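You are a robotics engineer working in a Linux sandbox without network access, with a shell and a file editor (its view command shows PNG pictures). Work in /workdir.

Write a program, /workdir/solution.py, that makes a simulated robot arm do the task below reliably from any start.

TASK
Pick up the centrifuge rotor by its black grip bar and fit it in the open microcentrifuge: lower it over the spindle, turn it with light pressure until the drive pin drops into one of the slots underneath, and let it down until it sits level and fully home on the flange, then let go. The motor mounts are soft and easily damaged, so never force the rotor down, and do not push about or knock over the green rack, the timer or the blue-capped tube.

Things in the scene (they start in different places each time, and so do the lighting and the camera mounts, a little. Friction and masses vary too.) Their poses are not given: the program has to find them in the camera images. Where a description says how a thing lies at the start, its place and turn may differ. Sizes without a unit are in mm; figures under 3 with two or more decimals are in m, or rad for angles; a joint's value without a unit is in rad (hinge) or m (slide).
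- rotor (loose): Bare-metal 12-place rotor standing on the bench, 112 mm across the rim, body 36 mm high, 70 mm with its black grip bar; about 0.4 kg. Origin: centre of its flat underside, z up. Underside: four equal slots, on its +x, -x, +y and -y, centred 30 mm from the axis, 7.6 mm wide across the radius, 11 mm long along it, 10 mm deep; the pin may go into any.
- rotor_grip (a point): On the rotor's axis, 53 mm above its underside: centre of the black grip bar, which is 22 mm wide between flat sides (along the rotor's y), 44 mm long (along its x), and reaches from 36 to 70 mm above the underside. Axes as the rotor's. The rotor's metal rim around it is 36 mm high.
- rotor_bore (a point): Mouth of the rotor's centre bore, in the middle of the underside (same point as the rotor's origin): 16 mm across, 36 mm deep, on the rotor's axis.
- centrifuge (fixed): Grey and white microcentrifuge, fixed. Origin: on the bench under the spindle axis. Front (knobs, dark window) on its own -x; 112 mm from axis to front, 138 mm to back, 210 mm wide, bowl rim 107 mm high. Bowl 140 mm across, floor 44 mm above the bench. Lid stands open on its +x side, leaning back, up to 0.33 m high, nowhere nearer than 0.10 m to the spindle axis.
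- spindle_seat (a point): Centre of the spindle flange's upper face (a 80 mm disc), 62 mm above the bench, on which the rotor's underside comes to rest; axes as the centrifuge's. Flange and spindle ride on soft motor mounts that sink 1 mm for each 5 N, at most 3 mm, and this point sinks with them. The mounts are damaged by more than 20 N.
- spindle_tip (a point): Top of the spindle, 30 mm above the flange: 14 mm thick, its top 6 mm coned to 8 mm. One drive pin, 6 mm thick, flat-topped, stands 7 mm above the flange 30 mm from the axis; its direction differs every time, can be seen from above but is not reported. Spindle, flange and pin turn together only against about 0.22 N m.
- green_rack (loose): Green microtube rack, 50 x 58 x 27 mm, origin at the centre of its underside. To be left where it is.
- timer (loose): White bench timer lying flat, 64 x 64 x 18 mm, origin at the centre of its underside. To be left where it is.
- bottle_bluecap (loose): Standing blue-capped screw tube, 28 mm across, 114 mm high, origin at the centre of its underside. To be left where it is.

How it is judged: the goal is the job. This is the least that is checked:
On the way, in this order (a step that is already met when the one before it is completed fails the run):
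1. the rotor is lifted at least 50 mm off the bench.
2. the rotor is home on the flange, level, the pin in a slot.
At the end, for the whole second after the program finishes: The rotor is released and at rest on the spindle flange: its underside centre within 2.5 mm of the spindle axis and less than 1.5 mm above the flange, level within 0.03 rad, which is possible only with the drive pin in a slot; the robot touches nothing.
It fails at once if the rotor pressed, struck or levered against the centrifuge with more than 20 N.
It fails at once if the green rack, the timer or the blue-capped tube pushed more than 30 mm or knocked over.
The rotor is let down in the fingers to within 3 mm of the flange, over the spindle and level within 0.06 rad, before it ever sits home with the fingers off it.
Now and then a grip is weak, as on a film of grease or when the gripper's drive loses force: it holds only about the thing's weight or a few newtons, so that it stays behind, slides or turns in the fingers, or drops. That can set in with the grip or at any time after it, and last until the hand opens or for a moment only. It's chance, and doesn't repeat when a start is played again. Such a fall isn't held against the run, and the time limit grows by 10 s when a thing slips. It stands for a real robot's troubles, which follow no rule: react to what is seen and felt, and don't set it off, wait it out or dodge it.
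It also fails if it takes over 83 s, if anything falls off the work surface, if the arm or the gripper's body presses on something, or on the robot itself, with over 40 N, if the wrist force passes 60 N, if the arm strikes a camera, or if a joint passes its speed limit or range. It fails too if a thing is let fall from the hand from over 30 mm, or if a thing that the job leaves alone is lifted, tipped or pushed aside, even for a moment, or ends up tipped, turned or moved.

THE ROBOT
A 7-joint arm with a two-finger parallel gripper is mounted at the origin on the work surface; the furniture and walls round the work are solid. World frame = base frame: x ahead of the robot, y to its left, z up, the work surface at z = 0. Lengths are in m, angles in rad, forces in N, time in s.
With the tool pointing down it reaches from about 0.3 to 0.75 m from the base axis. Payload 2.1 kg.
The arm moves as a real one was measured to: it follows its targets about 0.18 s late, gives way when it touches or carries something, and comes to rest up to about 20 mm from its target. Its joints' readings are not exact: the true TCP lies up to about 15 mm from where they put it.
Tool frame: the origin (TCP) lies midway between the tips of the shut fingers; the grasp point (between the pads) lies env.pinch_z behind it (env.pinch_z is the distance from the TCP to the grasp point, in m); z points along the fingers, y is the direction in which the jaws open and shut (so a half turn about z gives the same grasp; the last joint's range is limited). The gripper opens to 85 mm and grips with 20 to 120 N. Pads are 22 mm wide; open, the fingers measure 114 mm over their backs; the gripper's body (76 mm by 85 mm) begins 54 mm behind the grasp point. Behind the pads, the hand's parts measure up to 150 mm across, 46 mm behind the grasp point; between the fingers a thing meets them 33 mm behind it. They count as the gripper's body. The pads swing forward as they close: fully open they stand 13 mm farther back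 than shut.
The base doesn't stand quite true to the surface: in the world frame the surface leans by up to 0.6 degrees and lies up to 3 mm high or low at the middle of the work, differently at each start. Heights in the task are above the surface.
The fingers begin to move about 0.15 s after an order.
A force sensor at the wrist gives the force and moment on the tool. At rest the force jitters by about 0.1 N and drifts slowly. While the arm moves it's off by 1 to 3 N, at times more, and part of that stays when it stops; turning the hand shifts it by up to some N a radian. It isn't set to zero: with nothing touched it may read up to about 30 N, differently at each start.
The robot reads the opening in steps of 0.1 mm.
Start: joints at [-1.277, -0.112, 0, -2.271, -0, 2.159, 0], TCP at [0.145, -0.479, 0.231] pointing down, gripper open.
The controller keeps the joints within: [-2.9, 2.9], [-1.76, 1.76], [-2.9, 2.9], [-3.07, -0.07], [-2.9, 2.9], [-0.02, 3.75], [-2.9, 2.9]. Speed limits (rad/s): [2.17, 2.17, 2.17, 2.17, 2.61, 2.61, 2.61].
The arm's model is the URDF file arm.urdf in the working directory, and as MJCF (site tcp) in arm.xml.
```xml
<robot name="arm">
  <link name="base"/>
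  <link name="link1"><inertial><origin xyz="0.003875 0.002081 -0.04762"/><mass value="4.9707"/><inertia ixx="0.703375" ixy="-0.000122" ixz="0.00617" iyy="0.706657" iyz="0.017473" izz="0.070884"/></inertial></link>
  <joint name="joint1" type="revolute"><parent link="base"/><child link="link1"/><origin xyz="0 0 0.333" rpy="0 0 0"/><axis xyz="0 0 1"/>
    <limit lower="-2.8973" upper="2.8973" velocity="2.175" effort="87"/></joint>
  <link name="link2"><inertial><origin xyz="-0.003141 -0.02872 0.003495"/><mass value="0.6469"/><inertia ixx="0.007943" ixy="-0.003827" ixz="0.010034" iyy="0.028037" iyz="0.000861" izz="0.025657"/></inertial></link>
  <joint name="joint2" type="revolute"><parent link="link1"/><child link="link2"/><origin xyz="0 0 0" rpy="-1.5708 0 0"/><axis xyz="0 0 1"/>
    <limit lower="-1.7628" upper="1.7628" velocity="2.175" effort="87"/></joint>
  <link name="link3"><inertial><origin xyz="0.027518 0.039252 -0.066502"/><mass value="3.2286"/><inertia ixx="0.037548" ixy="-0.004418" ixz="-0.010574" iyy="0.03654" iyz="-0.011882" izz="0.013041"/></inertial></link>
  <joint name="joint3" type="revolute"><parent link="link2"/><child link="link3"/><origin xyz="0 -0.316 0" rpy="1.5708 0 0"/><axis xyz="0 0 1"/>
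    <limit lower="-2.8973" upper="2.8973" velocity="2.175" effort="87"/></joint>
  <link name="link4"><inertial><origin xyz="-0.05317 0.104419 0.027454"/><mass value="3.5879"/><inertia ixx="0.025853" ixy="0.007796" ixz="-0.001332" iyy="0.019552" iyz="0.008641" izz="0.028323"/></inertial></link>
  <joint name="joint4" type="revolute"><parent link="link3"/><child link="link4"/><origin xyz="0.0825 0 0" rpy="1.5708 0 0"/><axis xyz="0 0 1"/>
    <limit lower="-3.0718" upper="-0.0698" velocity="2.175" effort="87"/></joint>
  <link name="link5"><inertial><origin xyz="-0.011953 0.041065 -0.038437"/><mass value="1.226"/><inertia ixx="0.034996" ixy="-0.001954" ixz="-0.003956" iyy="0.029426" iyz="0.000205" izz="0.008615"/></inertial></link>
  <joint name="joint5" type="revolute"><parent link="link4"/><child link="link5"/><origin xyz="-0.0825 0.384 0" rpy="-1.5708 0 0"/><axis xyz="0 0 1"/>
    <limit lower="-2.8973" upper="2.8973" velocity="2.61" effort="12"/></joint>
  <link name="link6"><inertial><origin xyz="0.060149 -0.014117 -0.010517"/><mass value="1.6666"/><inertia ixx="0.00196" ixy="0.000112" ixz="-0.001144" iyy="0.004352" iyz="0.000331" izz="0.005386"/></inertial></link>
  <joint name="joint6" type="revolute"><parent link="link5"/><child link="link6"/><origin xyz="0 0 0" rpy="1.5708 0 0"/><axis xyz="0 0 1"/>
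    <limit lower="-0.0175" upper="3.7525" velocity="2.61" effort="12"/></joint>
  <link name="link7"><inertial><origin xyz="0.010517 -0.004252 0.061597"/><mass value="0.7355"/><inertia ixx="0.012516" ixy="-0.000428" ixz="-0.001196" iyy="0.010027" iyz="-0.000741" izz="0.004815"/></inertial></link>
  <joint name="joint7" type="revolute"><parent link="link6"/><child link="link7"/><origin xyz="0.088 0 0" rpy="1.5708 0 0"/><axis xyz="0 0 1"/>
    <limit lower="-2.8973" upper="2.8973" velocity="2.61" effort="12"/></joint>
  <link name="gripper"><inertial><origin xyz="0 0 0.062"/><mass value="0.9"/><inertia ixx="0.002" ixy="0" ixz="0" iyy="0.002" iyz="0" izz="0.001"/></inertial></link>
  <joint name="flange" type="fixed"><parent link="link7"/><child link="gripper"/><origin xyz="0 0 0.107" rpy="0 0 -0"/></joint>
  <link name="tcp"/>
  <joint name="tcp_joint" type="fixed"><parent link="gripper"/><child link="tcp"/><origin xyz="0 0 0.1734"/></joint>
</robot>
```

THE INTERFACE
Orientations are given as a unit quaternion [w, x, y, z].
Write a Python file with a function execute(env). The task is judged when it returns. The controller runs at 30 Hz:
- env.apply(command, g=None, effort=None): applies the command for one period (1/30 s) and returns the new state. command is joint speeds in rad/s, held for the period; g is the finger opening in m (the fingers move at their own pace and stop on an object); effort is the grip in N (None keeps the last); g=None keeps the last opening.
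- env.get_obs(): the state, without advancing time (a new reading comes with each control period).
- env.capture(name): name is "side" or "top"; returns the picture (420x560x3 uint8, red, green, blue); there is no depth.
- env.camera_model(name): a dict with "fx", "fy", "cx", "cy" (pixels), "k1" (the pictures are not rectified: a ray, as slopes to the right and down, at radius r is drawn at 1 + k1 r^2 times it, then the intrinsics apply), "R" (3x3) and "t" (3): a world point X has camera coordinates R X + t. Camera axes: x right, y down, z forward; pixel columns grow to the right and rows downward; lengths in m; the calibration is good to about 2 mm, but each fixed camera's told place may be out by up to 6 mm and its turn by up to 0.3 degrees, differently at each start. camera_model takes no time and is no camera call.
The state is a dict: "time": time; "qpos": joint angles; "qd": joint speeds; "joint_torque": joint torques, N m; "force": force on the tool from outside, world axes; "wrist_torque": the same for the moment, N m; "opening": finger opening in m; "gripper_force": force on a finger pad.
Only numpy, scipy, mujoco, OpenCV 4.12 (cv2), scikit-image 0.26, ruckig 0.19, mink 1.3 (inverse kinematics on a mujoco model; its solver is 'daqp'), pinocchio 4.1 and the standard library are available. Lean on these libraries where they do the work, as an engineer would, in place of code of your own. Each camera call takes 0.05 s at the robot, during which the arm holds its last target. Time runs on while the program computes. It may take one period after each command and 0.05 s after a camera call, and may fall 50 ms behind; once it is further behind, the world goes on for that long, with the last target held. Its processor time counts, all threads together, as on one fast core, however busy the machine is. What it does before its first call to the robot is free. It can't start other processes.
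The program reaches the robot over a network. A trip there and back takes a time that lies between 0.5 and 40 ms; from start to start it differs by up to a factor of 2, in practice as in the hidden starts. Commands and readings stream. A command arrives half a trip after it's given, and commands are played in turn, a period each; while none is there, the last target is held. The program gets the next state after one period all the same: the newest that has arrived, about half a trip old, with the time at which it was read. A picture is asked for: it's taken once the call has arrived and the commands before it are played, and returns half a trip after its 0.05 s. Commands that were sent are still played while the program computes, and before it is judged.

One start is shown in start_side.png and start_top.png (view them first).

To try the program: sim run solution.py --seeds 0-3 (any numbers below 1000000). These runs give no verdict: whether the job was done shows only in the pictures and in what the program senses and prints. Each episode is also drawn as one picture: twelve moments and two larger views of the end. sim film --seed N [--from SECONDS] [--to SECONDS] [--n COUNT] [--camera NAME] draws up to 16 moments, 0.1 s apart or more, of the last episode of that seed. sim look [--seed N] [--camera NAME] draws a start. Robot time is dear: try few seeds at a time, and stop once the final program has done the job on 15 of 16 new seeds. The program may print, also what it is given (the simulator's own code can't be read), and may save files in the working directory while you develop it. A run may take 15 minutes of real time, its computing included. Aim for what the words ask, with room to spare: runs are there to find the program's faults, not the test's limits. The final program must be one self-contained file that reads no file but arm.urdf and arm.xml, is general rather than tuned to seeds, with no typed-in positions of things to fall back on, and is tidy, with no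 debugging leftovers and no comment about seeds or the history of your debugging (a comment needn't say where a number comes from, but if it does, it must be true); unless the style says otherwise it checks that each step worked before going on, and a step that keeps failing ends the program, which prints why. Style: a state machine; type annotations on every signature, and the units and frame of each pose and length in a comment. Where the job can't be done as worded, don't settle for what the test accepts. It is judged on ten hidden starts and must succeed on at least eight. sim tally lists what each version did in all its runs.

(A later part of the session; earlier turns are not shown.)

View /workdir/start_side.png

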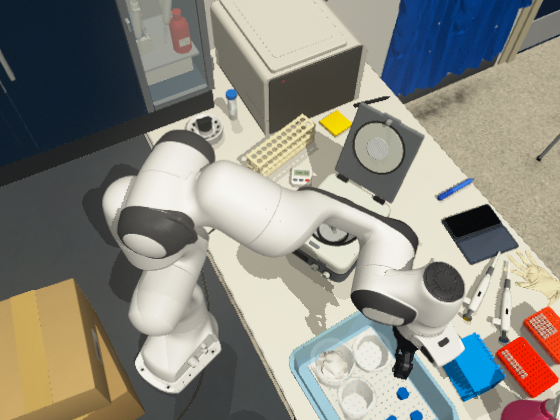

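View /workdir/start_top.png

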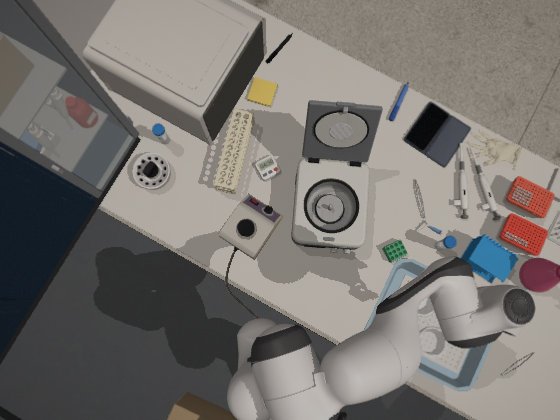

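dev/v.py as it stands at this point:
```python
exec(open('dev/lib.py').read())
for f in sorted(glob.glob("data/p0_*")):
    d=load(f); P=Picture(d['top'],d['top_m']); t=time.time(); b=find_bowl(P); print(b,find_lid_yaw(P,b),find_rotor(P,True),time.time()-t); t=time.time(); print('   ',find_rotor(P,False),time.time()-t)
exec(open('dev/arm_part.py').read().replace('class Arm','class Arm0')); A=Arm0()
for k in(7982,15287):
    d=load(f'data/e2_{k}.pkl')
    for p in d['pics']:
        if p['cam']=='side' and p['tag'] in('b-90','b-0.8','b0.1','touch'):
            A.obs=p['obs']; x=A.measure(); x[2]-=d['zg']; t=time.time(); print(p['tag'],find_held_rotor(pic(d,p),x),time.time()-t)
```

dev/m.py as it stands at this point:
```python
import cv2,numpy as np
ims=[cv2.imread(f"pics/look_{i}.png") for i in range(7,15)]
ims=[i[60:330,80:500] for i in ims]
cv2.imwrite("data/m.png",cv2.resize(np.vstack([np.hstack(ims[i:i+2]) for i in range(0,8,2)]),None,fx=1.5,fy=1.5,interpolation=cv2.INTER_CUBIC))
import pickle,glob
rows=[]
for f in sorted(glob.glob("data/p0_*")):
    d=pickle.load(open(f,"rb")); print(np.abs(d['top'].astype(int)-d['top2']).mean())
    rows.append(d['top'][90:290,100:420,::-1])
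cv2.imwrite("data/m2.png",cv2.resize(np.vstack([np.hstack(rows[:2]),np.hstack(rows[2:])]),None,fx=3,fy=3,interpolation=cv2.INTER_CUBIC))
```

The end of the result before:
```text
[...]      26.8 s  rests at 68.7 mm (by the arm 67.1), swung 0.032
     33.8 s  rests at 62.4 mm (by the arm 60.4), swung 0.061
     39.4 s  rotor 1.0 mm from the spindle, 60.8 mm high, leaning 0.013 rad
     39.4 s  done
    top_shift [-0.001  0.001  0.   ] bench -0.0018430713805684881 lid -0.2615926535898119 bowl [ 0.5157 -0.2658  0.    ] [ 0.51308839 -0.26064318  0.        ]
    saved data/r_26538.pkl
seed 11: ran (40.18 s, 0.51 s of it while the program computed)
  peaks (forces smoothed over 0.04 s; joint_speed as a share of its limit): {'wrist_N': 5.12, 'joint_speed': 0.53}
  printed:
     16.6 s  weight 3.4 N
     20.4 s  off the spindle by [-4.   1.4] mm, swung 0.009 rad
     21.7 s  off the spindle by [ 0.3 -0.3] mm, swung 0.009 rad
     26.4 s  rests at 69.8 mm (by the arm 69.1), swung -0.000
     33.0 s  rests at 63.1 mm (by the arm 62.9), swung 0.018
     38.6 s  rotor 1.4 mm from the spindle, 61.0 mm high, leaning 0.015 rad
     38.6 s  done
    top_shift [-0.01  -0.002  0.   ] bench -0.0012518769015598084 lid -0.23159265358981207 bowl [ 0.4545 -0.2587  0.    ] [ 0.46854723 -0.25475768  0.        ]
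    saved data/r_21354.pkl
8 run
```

```bash
cd /workdir; python3 - <<'E'
exec(open('dev/lib.py').read())
d=load(36227); logplot(d,'data/m.png',9,50)
o=[]
for p in d['pics']:
    if p['cam']=='side' and p['tag'] in('AIM','LOWER'): o.append(crop(p['im'],pic(d,p).project(d['bowl_side']+[0,0,.14]),40,5))
o+=[o[0]*0]*(12-len(o)); cv2.imwrite('data/m2.png',np.vstack([np.hstack(o[i:i+4]) for i in(0,4,8)]))
E
```

View /workdir/data/m.png

View /workdir/data/m2.png

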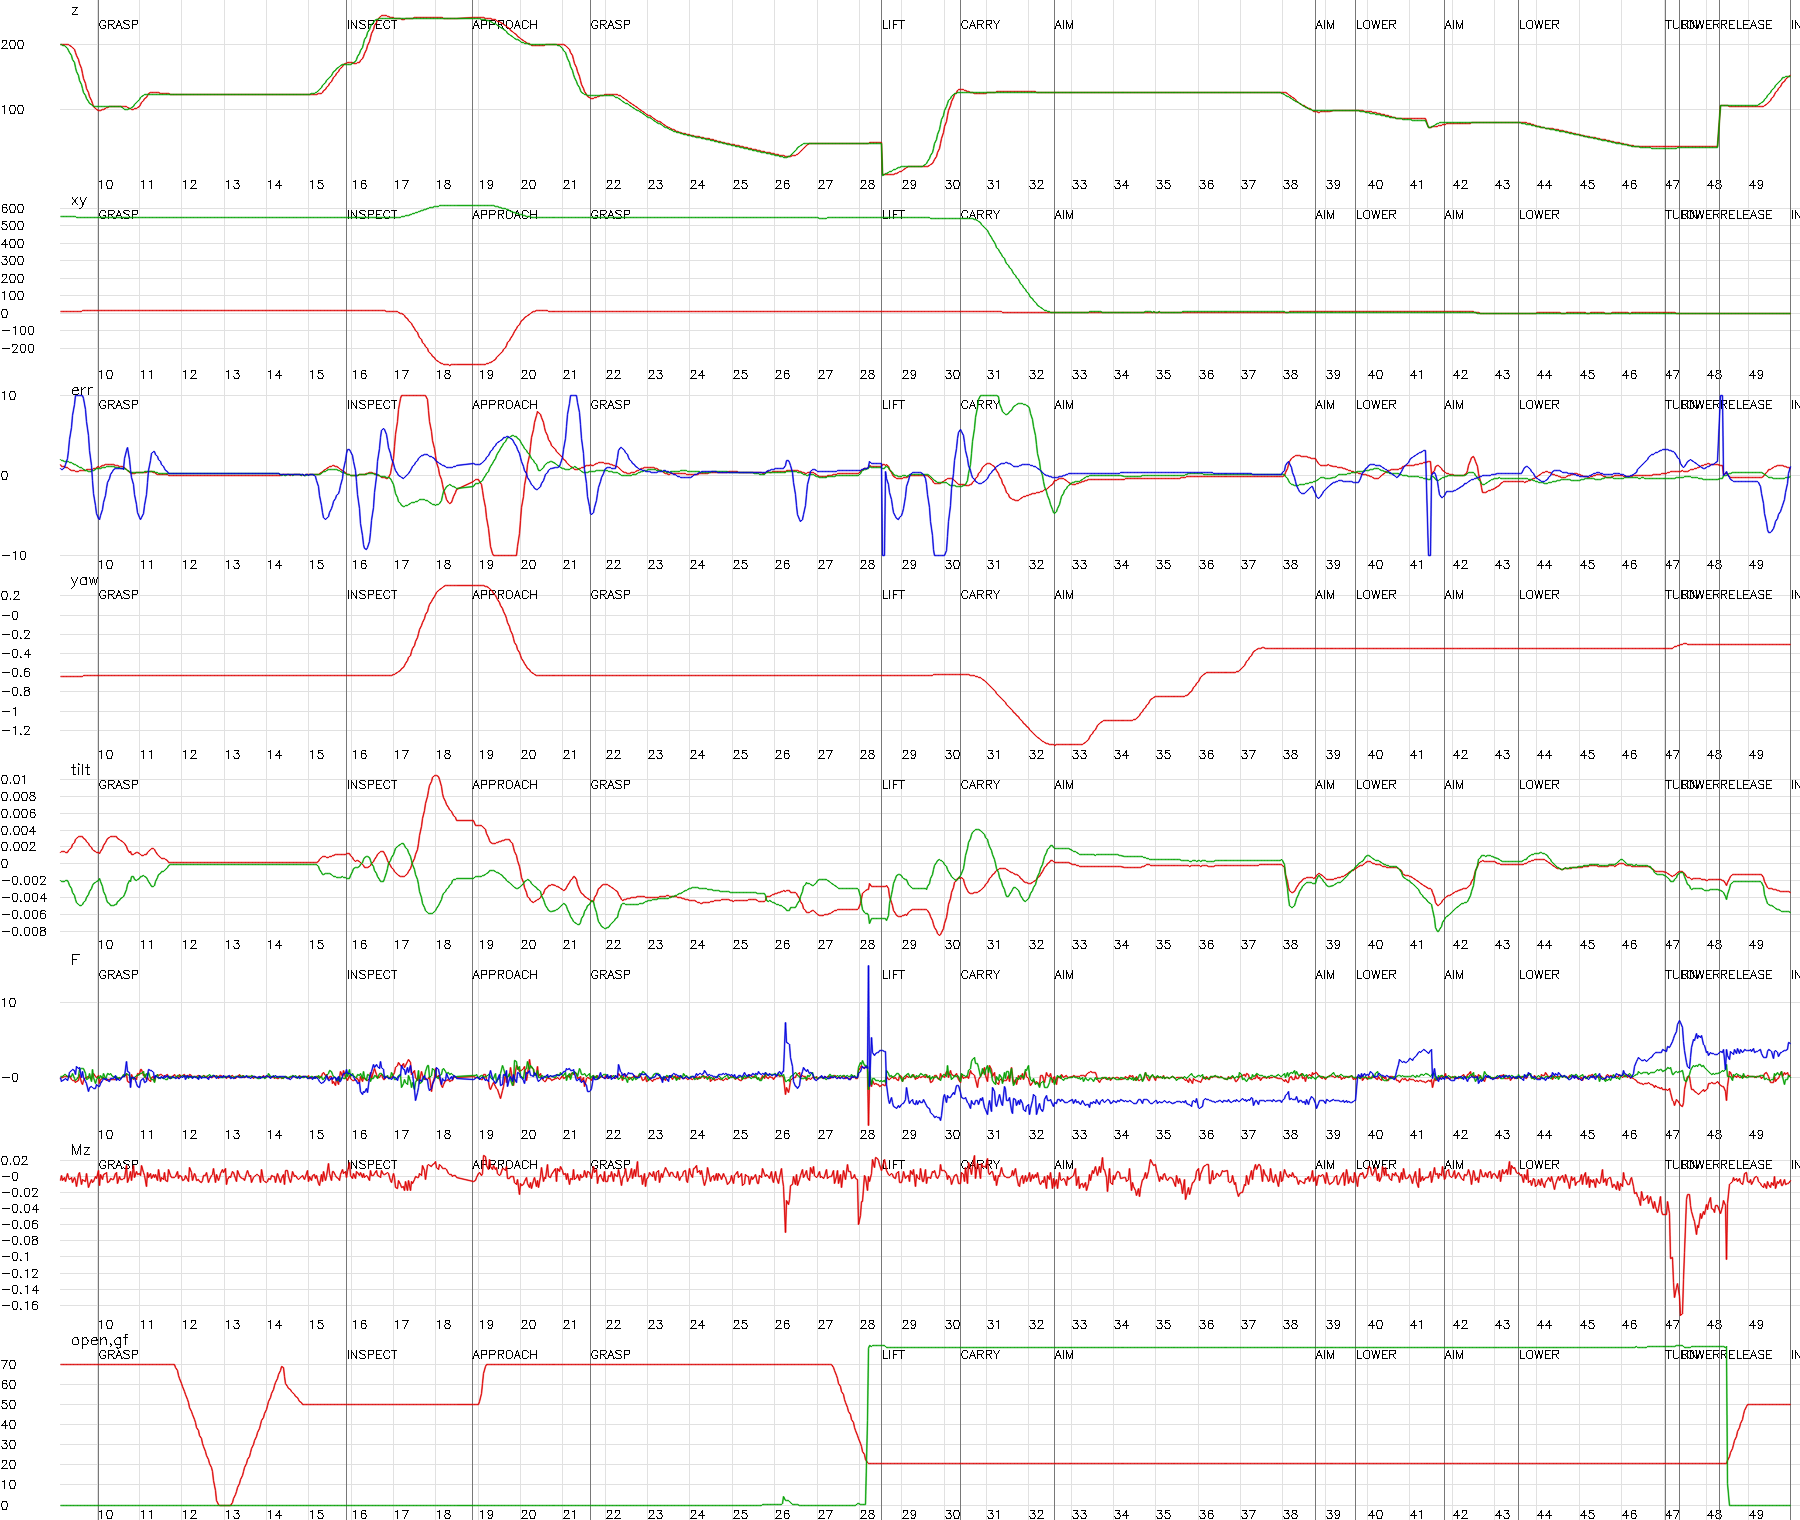

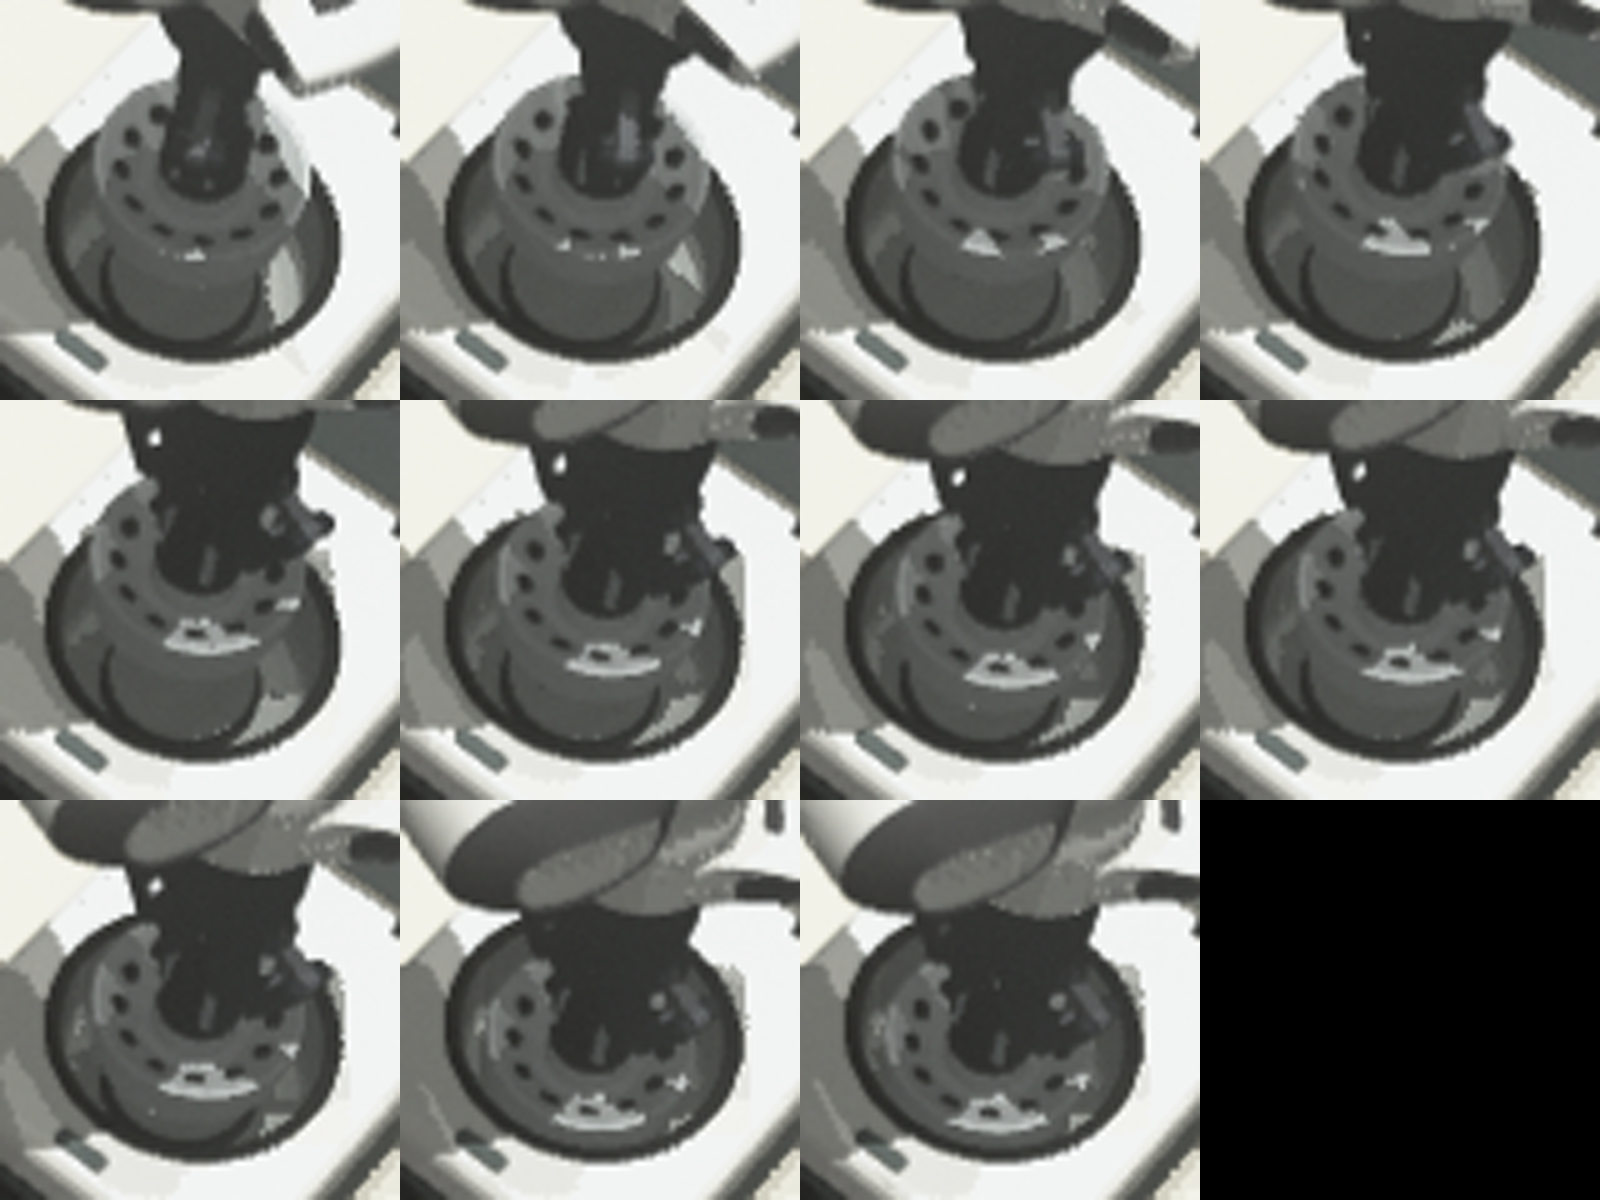

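```bash
cd /workdir; cat > dev/stats.py <<'E'
exec(open('dev/lib.py').read())
import os
fs=sorted(glob.glob('data/r_*.pkl'),key=os.path.getmtime)[-int(sys.argv[1]):]
for f in fs:
    d=load(f); mt=[m[0] for m in d['marks']]; st=[d['marks'][max(np.searchsorted(mt,l['time'],'left')-1,0)][1] for l in d['log']]
    L=[l for l,s in zip(d['log'],st) if s in('LOWER','TURN','BACK_OFF')]
    if not L: print(f); continue
    F=np.array([l['F'] for l in L]); M=np.array([l['M'] for l in L]); tot=np.abs(F[:,2])+np.linalg.norm(F[:,:2],axis=1)+2*np.abs(M[:,2])/.03
    print(f,'Fz %.1f Fxy %.1f Mz %.3f Mxy %.2f sum %.1f'%(F[:,2].max(),np.linalg.norm(F[:,:2],axis=1).max(),np.abs(M[:,2]).max(),np.linalg.norm(M[:,:2],axis=1).max(),tot.max()),'black',[np.percentile(p['im'].mean(2),[.1,.5,2]).round() for p in d['pics'][:2]])
E
python3 dev/stats.py 12; python3 - <<'E'
exec(open('dev/lib.py').read())
d=load(17750); t=[m[0] for m in d['marks'] if m[1]=='LOWER'][-1]
for l in d['log']:
    if t-1<l['time']<t+.8: print(round(l['time'],2),(l['pose'][2]*1e3).round(2),(l['ref'][2]*1e3).round(2),l['pose'][5].round(3),l['F'].round(1),l['M'].round(3))
E
```

```text
data/r_15287.pkl Fz 5.1 Fxy 2.4 Mz 0.234 Mxy 0.20 sum 21.3 black [array([ 7., 13., 16.]), array([ 7., 14., 20.])]
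data/r_14699.pkl Fz 6.2 Fxy 3.1 Mz 0.084 Mxy 0.53 sum 12.1 black [array([ 9., 15., 18.]), array([ 7., 13., 16.])]
data/r_7982.pkl Fz 5.1 Fxy 1.3 Mz 0.039 Mxy 0.36 sum 8.2 black [array([ 9., 17., 19.]), array([ 8., 16., 19.])]
data/r_5436.pkl Fz 5.5 Fxy 2.9 Mz 0.059 Mxy 0.31 sum 10.4 black [array([ 7., 10., 13.]), array([ 9., 16., 20.])]
data/r_13891.pkl Fz 5.1 Fxy 2.0 Mz 0.213 Mxy 0.23 sum 20.2 black [array([ 7., 10., 12.]), array([ 6.,  9., 13.])]
data/r_39185.pkl Fz 5.8 Fxy 2.5 Mz 0.049 Mxy 0.25 sum 11.3 black [array([ 7.,  9., 11.]), array([ 6., 11., 14.])]
data/r_14464.pkl Fz 5.6 Fxy 2.2 Mz 0.043 Mxy 0.26 sum 8.7 black [array([ 7.,  9., 12.]), array([10., 11., 13.])]
data/r_36227.pkl Fz 7.6 Fxy 4.0 Mz 0.172 Mxy 0.33 sum 22.5 black [array([ 5.,  7., 10.]), array([14., 15., 16.])]
data/r_7326.pkl Fz 5.2 Fxy 2.8 Mz 0.063 Mxy 0.23 sum 8.9 black [array([ 7., 10., 12.]), array([16., 17., 18.])]
data/r_26538.pkl Fz 5.6 Fxy 2.9 Mz 0.081 Mxy 0.50 sum 10.4 black [array([10., 20., 23.]), array([21., 21., 23.])]
data/r_17750.pkl Fz 5.4 Fxy 2.3 Mz 0.064 Mxy 0.52 sum 10.2 black [array([ 8., 10., 12.]), array([15., 16., 17.])]
data/r_21354.pkl Fz 5.6 Fxy 2.6 Mz 0.064 Mxy 0.51 sum 10.7 black [array([ 7., 11., 13.]), array([10., 21., 23.])]
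31.28 63.64 62.58 -0.589 [-1.6 -0.9  4.4] [ 0.006  0.344 -0.024]
31.32 63.64 62.66 -0.583 [-1.7 -0.8  4.6] [-0.07   0.363 -0.028]
31.35 63.64 62.7 -0.578 [-1.6 -1.2  4.4] [ 0.042  0.366 -0.03 ]
31.38 63.64 62.74 -0.573 [-1.6 -0.7  4.3] [-0.04   0.341 -0.026]
31.42 63.65 62.77 -0.567 [-1.2 -0.7  4.3] [-0.063  0.426 -0.038]
31.45 63.66 62.77 -0.562 [-1.4 -1.   4. ] [ 0.019  0.376 -0.02 ]
31.48 63.66 62.77 -0.557 [-1.5 -1.   4. ] [ 0.01   0.334 -0.022]
31.52 63.65 62.74 -0.551 [-1.4 -1.   3.8] [-0.065  0.41  -0.03 ]
31.55 63.64 62.76 -0.546 [-1.2 -0.7  4.1] [-0.15   0.47  -0.025]
31.58 63.63 62.81 -0.541 [-0.9 -1.1  4.4] [-0.027  0.507 -0.018]
31.62 63.63 62.87 -0.535 [-0.8 -0.7  4.5] [-0.131  0.507 -0.03 ]
31.65 63.63 62.9 -0.53 [-1.1 -0.6  4.3] [-0.192  0.482 -0.036]
31.68 63.65 62.92 -0.525 [-1.5 -0.7  4.2] [-0.169  0.4   -0.023]
31.72 63.67 62.94 -0.519 [-1.2 -0.6  4.2] [-0.189  0.449 -0.028]
31.75 63.71 62.93 -0.514 [-1.6 -0.9  3.9] [-0.163  0.322 -0.032]
31.78 63.73 62.92 -0.509 [-1.1 -0.9  4. ] [-0.163  0.378 -0.026]
31.82 63.76 62.88 -0.503 [-1.  -1.1  3.6] [-0.123  0.35  -0.029]
31.85 63.77 62.84 -0.498 [-1.1 -0.9  3.7] [-0.204  0.357 -0.03 ]
31.88 63.77 62.77 -0.493 [-1.3 -0.9  3.4] [-0.214  0.293 -0.022]
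31.92 63.76 62.7 -0.487 [-1.3 -1.5  3.4] [-0.111  0.299 -0.021]
31.95 63.75 62.63 -0.482 [-1.  -1.4  3.4] [-0.155  0.344 -0.015]
31.98 63.73 62.52 -0.477 [-0.9 -1.1  3.1] [-0.241  0.334 -0.014]
32.02 63.72 62.38 -0.471 [-0.8 -1.1  2.8] [-0.207  0.327 -0.022]
32.05 63.71 62.24 -0.466 [-0.6 -1.1  2.8] [-0.143  0.312 -0.011]
32.08 63.7 62.09 -0.461 [-0.8 -1.6  2.7] [-0.137  0.283 -0.012]
32.12 63.66 61.95 -0.455 [-1.2 -1.7  2.7] [-0.127  0.329 -0.025]
32.15 63.43 61.48 -0.45 [-1. -2.  0.] [-0.268  0.218  0.026]
32.18 62.91 61.03 -0.444 [-0.7 -1.4  0.2] [-0.185  0.128  0.011]
32.22 62.21 60.61 -0.439 [-0.3 -0.9  0.4] [-0.239  0.166  0.003]
32.25 61.35 60.27 -0.436 [-0.3 -1.6  1.1] [-0.139  0.171 -0.021]
32.28 60.36 59.84 -0.436 [-0.2 -1.4  0.3] [-0.146  0.201 -0.003]
32.32 59.36 59.39 -0.436 [-0.8 -1.5  0.2] [-0.119  0.086  0.002]
32.35 58.4 58.95 -0.436 [ 0.8 -2.1  0.2] [-0.113  0.203  0.007]
32.38 57.58 58.71 -0.436 [ 0.7 -2.   2. ] [-0.31   0.104  0.018]
32.42 57.24 58.62 -0.437 [-0.9 -1.5  3.2] [-0.221  0.061  0.01 ]
32.45 57.26 58.48 -0.437 [-1.  -1.   2.8] [-0.136  0.088 -0.007]
32.48 57.39 58.3 -0.437 [-1.2 -0.7  2.5] [-0.152  0.072  0.005]
32.52 57.57 58.04 -0.437 [-0.7 -0.6  1.8] [-0.182  0.061 -0.001]
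32.55 57.71 57.71 -0.437 [-0.9 -0.4  1.2] [-0.207  0.088  0.012]
32.58 57.74 57.42 -0.438 [-0.7 -0.9  1.5] [-0.117  0.035  0.005]
32.62 57.74 57.04 -0.438 [-0.4 -0.6  0.8] [-0.208  0.061  0.011]
32.65 57.73 56.72 -0.438 [-0.7 -0.6  1.2] [-0.17  -0.003  0.001]
32.68 57.69 56.43 -0.438 [-0.5 -0.9  1.5] [-0.164  0.007  0.026]
32.72 57.62 56.17 -0.438 [-0.6 -0.7  1.8] [-0.155  0.027  0.018]
32.75 57.54 55.96 -0.438 [-0.8 -0.8  2.2] [-0.096  0.119 -0.004]
32.78 57.42 55.78 -0.439 [-1.3 -0.8  2.5] [-0.099  0.056 -0.006]
32.82 57.35 55.67 -0.439 [-1.2 -0.8  3. ] [-0.075  0.098  0.019]
32.85 57.31 55.55 -0.439 [-1.  -0.7  3. ] [-0.111  0.124  0.011]
32.88 57.29 55.41 -0.439 [-0.9 -0.9  2.8] [-0.075  0.106  0.006]
32.92 57.29 55.29 -0.439 [-0.9 -0.8  3. ] [-0.092  0.106  0.013]
32.95 57.29 55.18 -0.44 [-1.  -0.7  3. ] [-0.139  0.069  0.021]
32.98 57.29 55.07 -0.44 [-1.  -0.8  3. ] [-0.114  0.051  0.02 ]
33.02 57.29 54.96 -0.44 [-0.9 -0.6  3.1] [-0.142  0.085  0.028]
```

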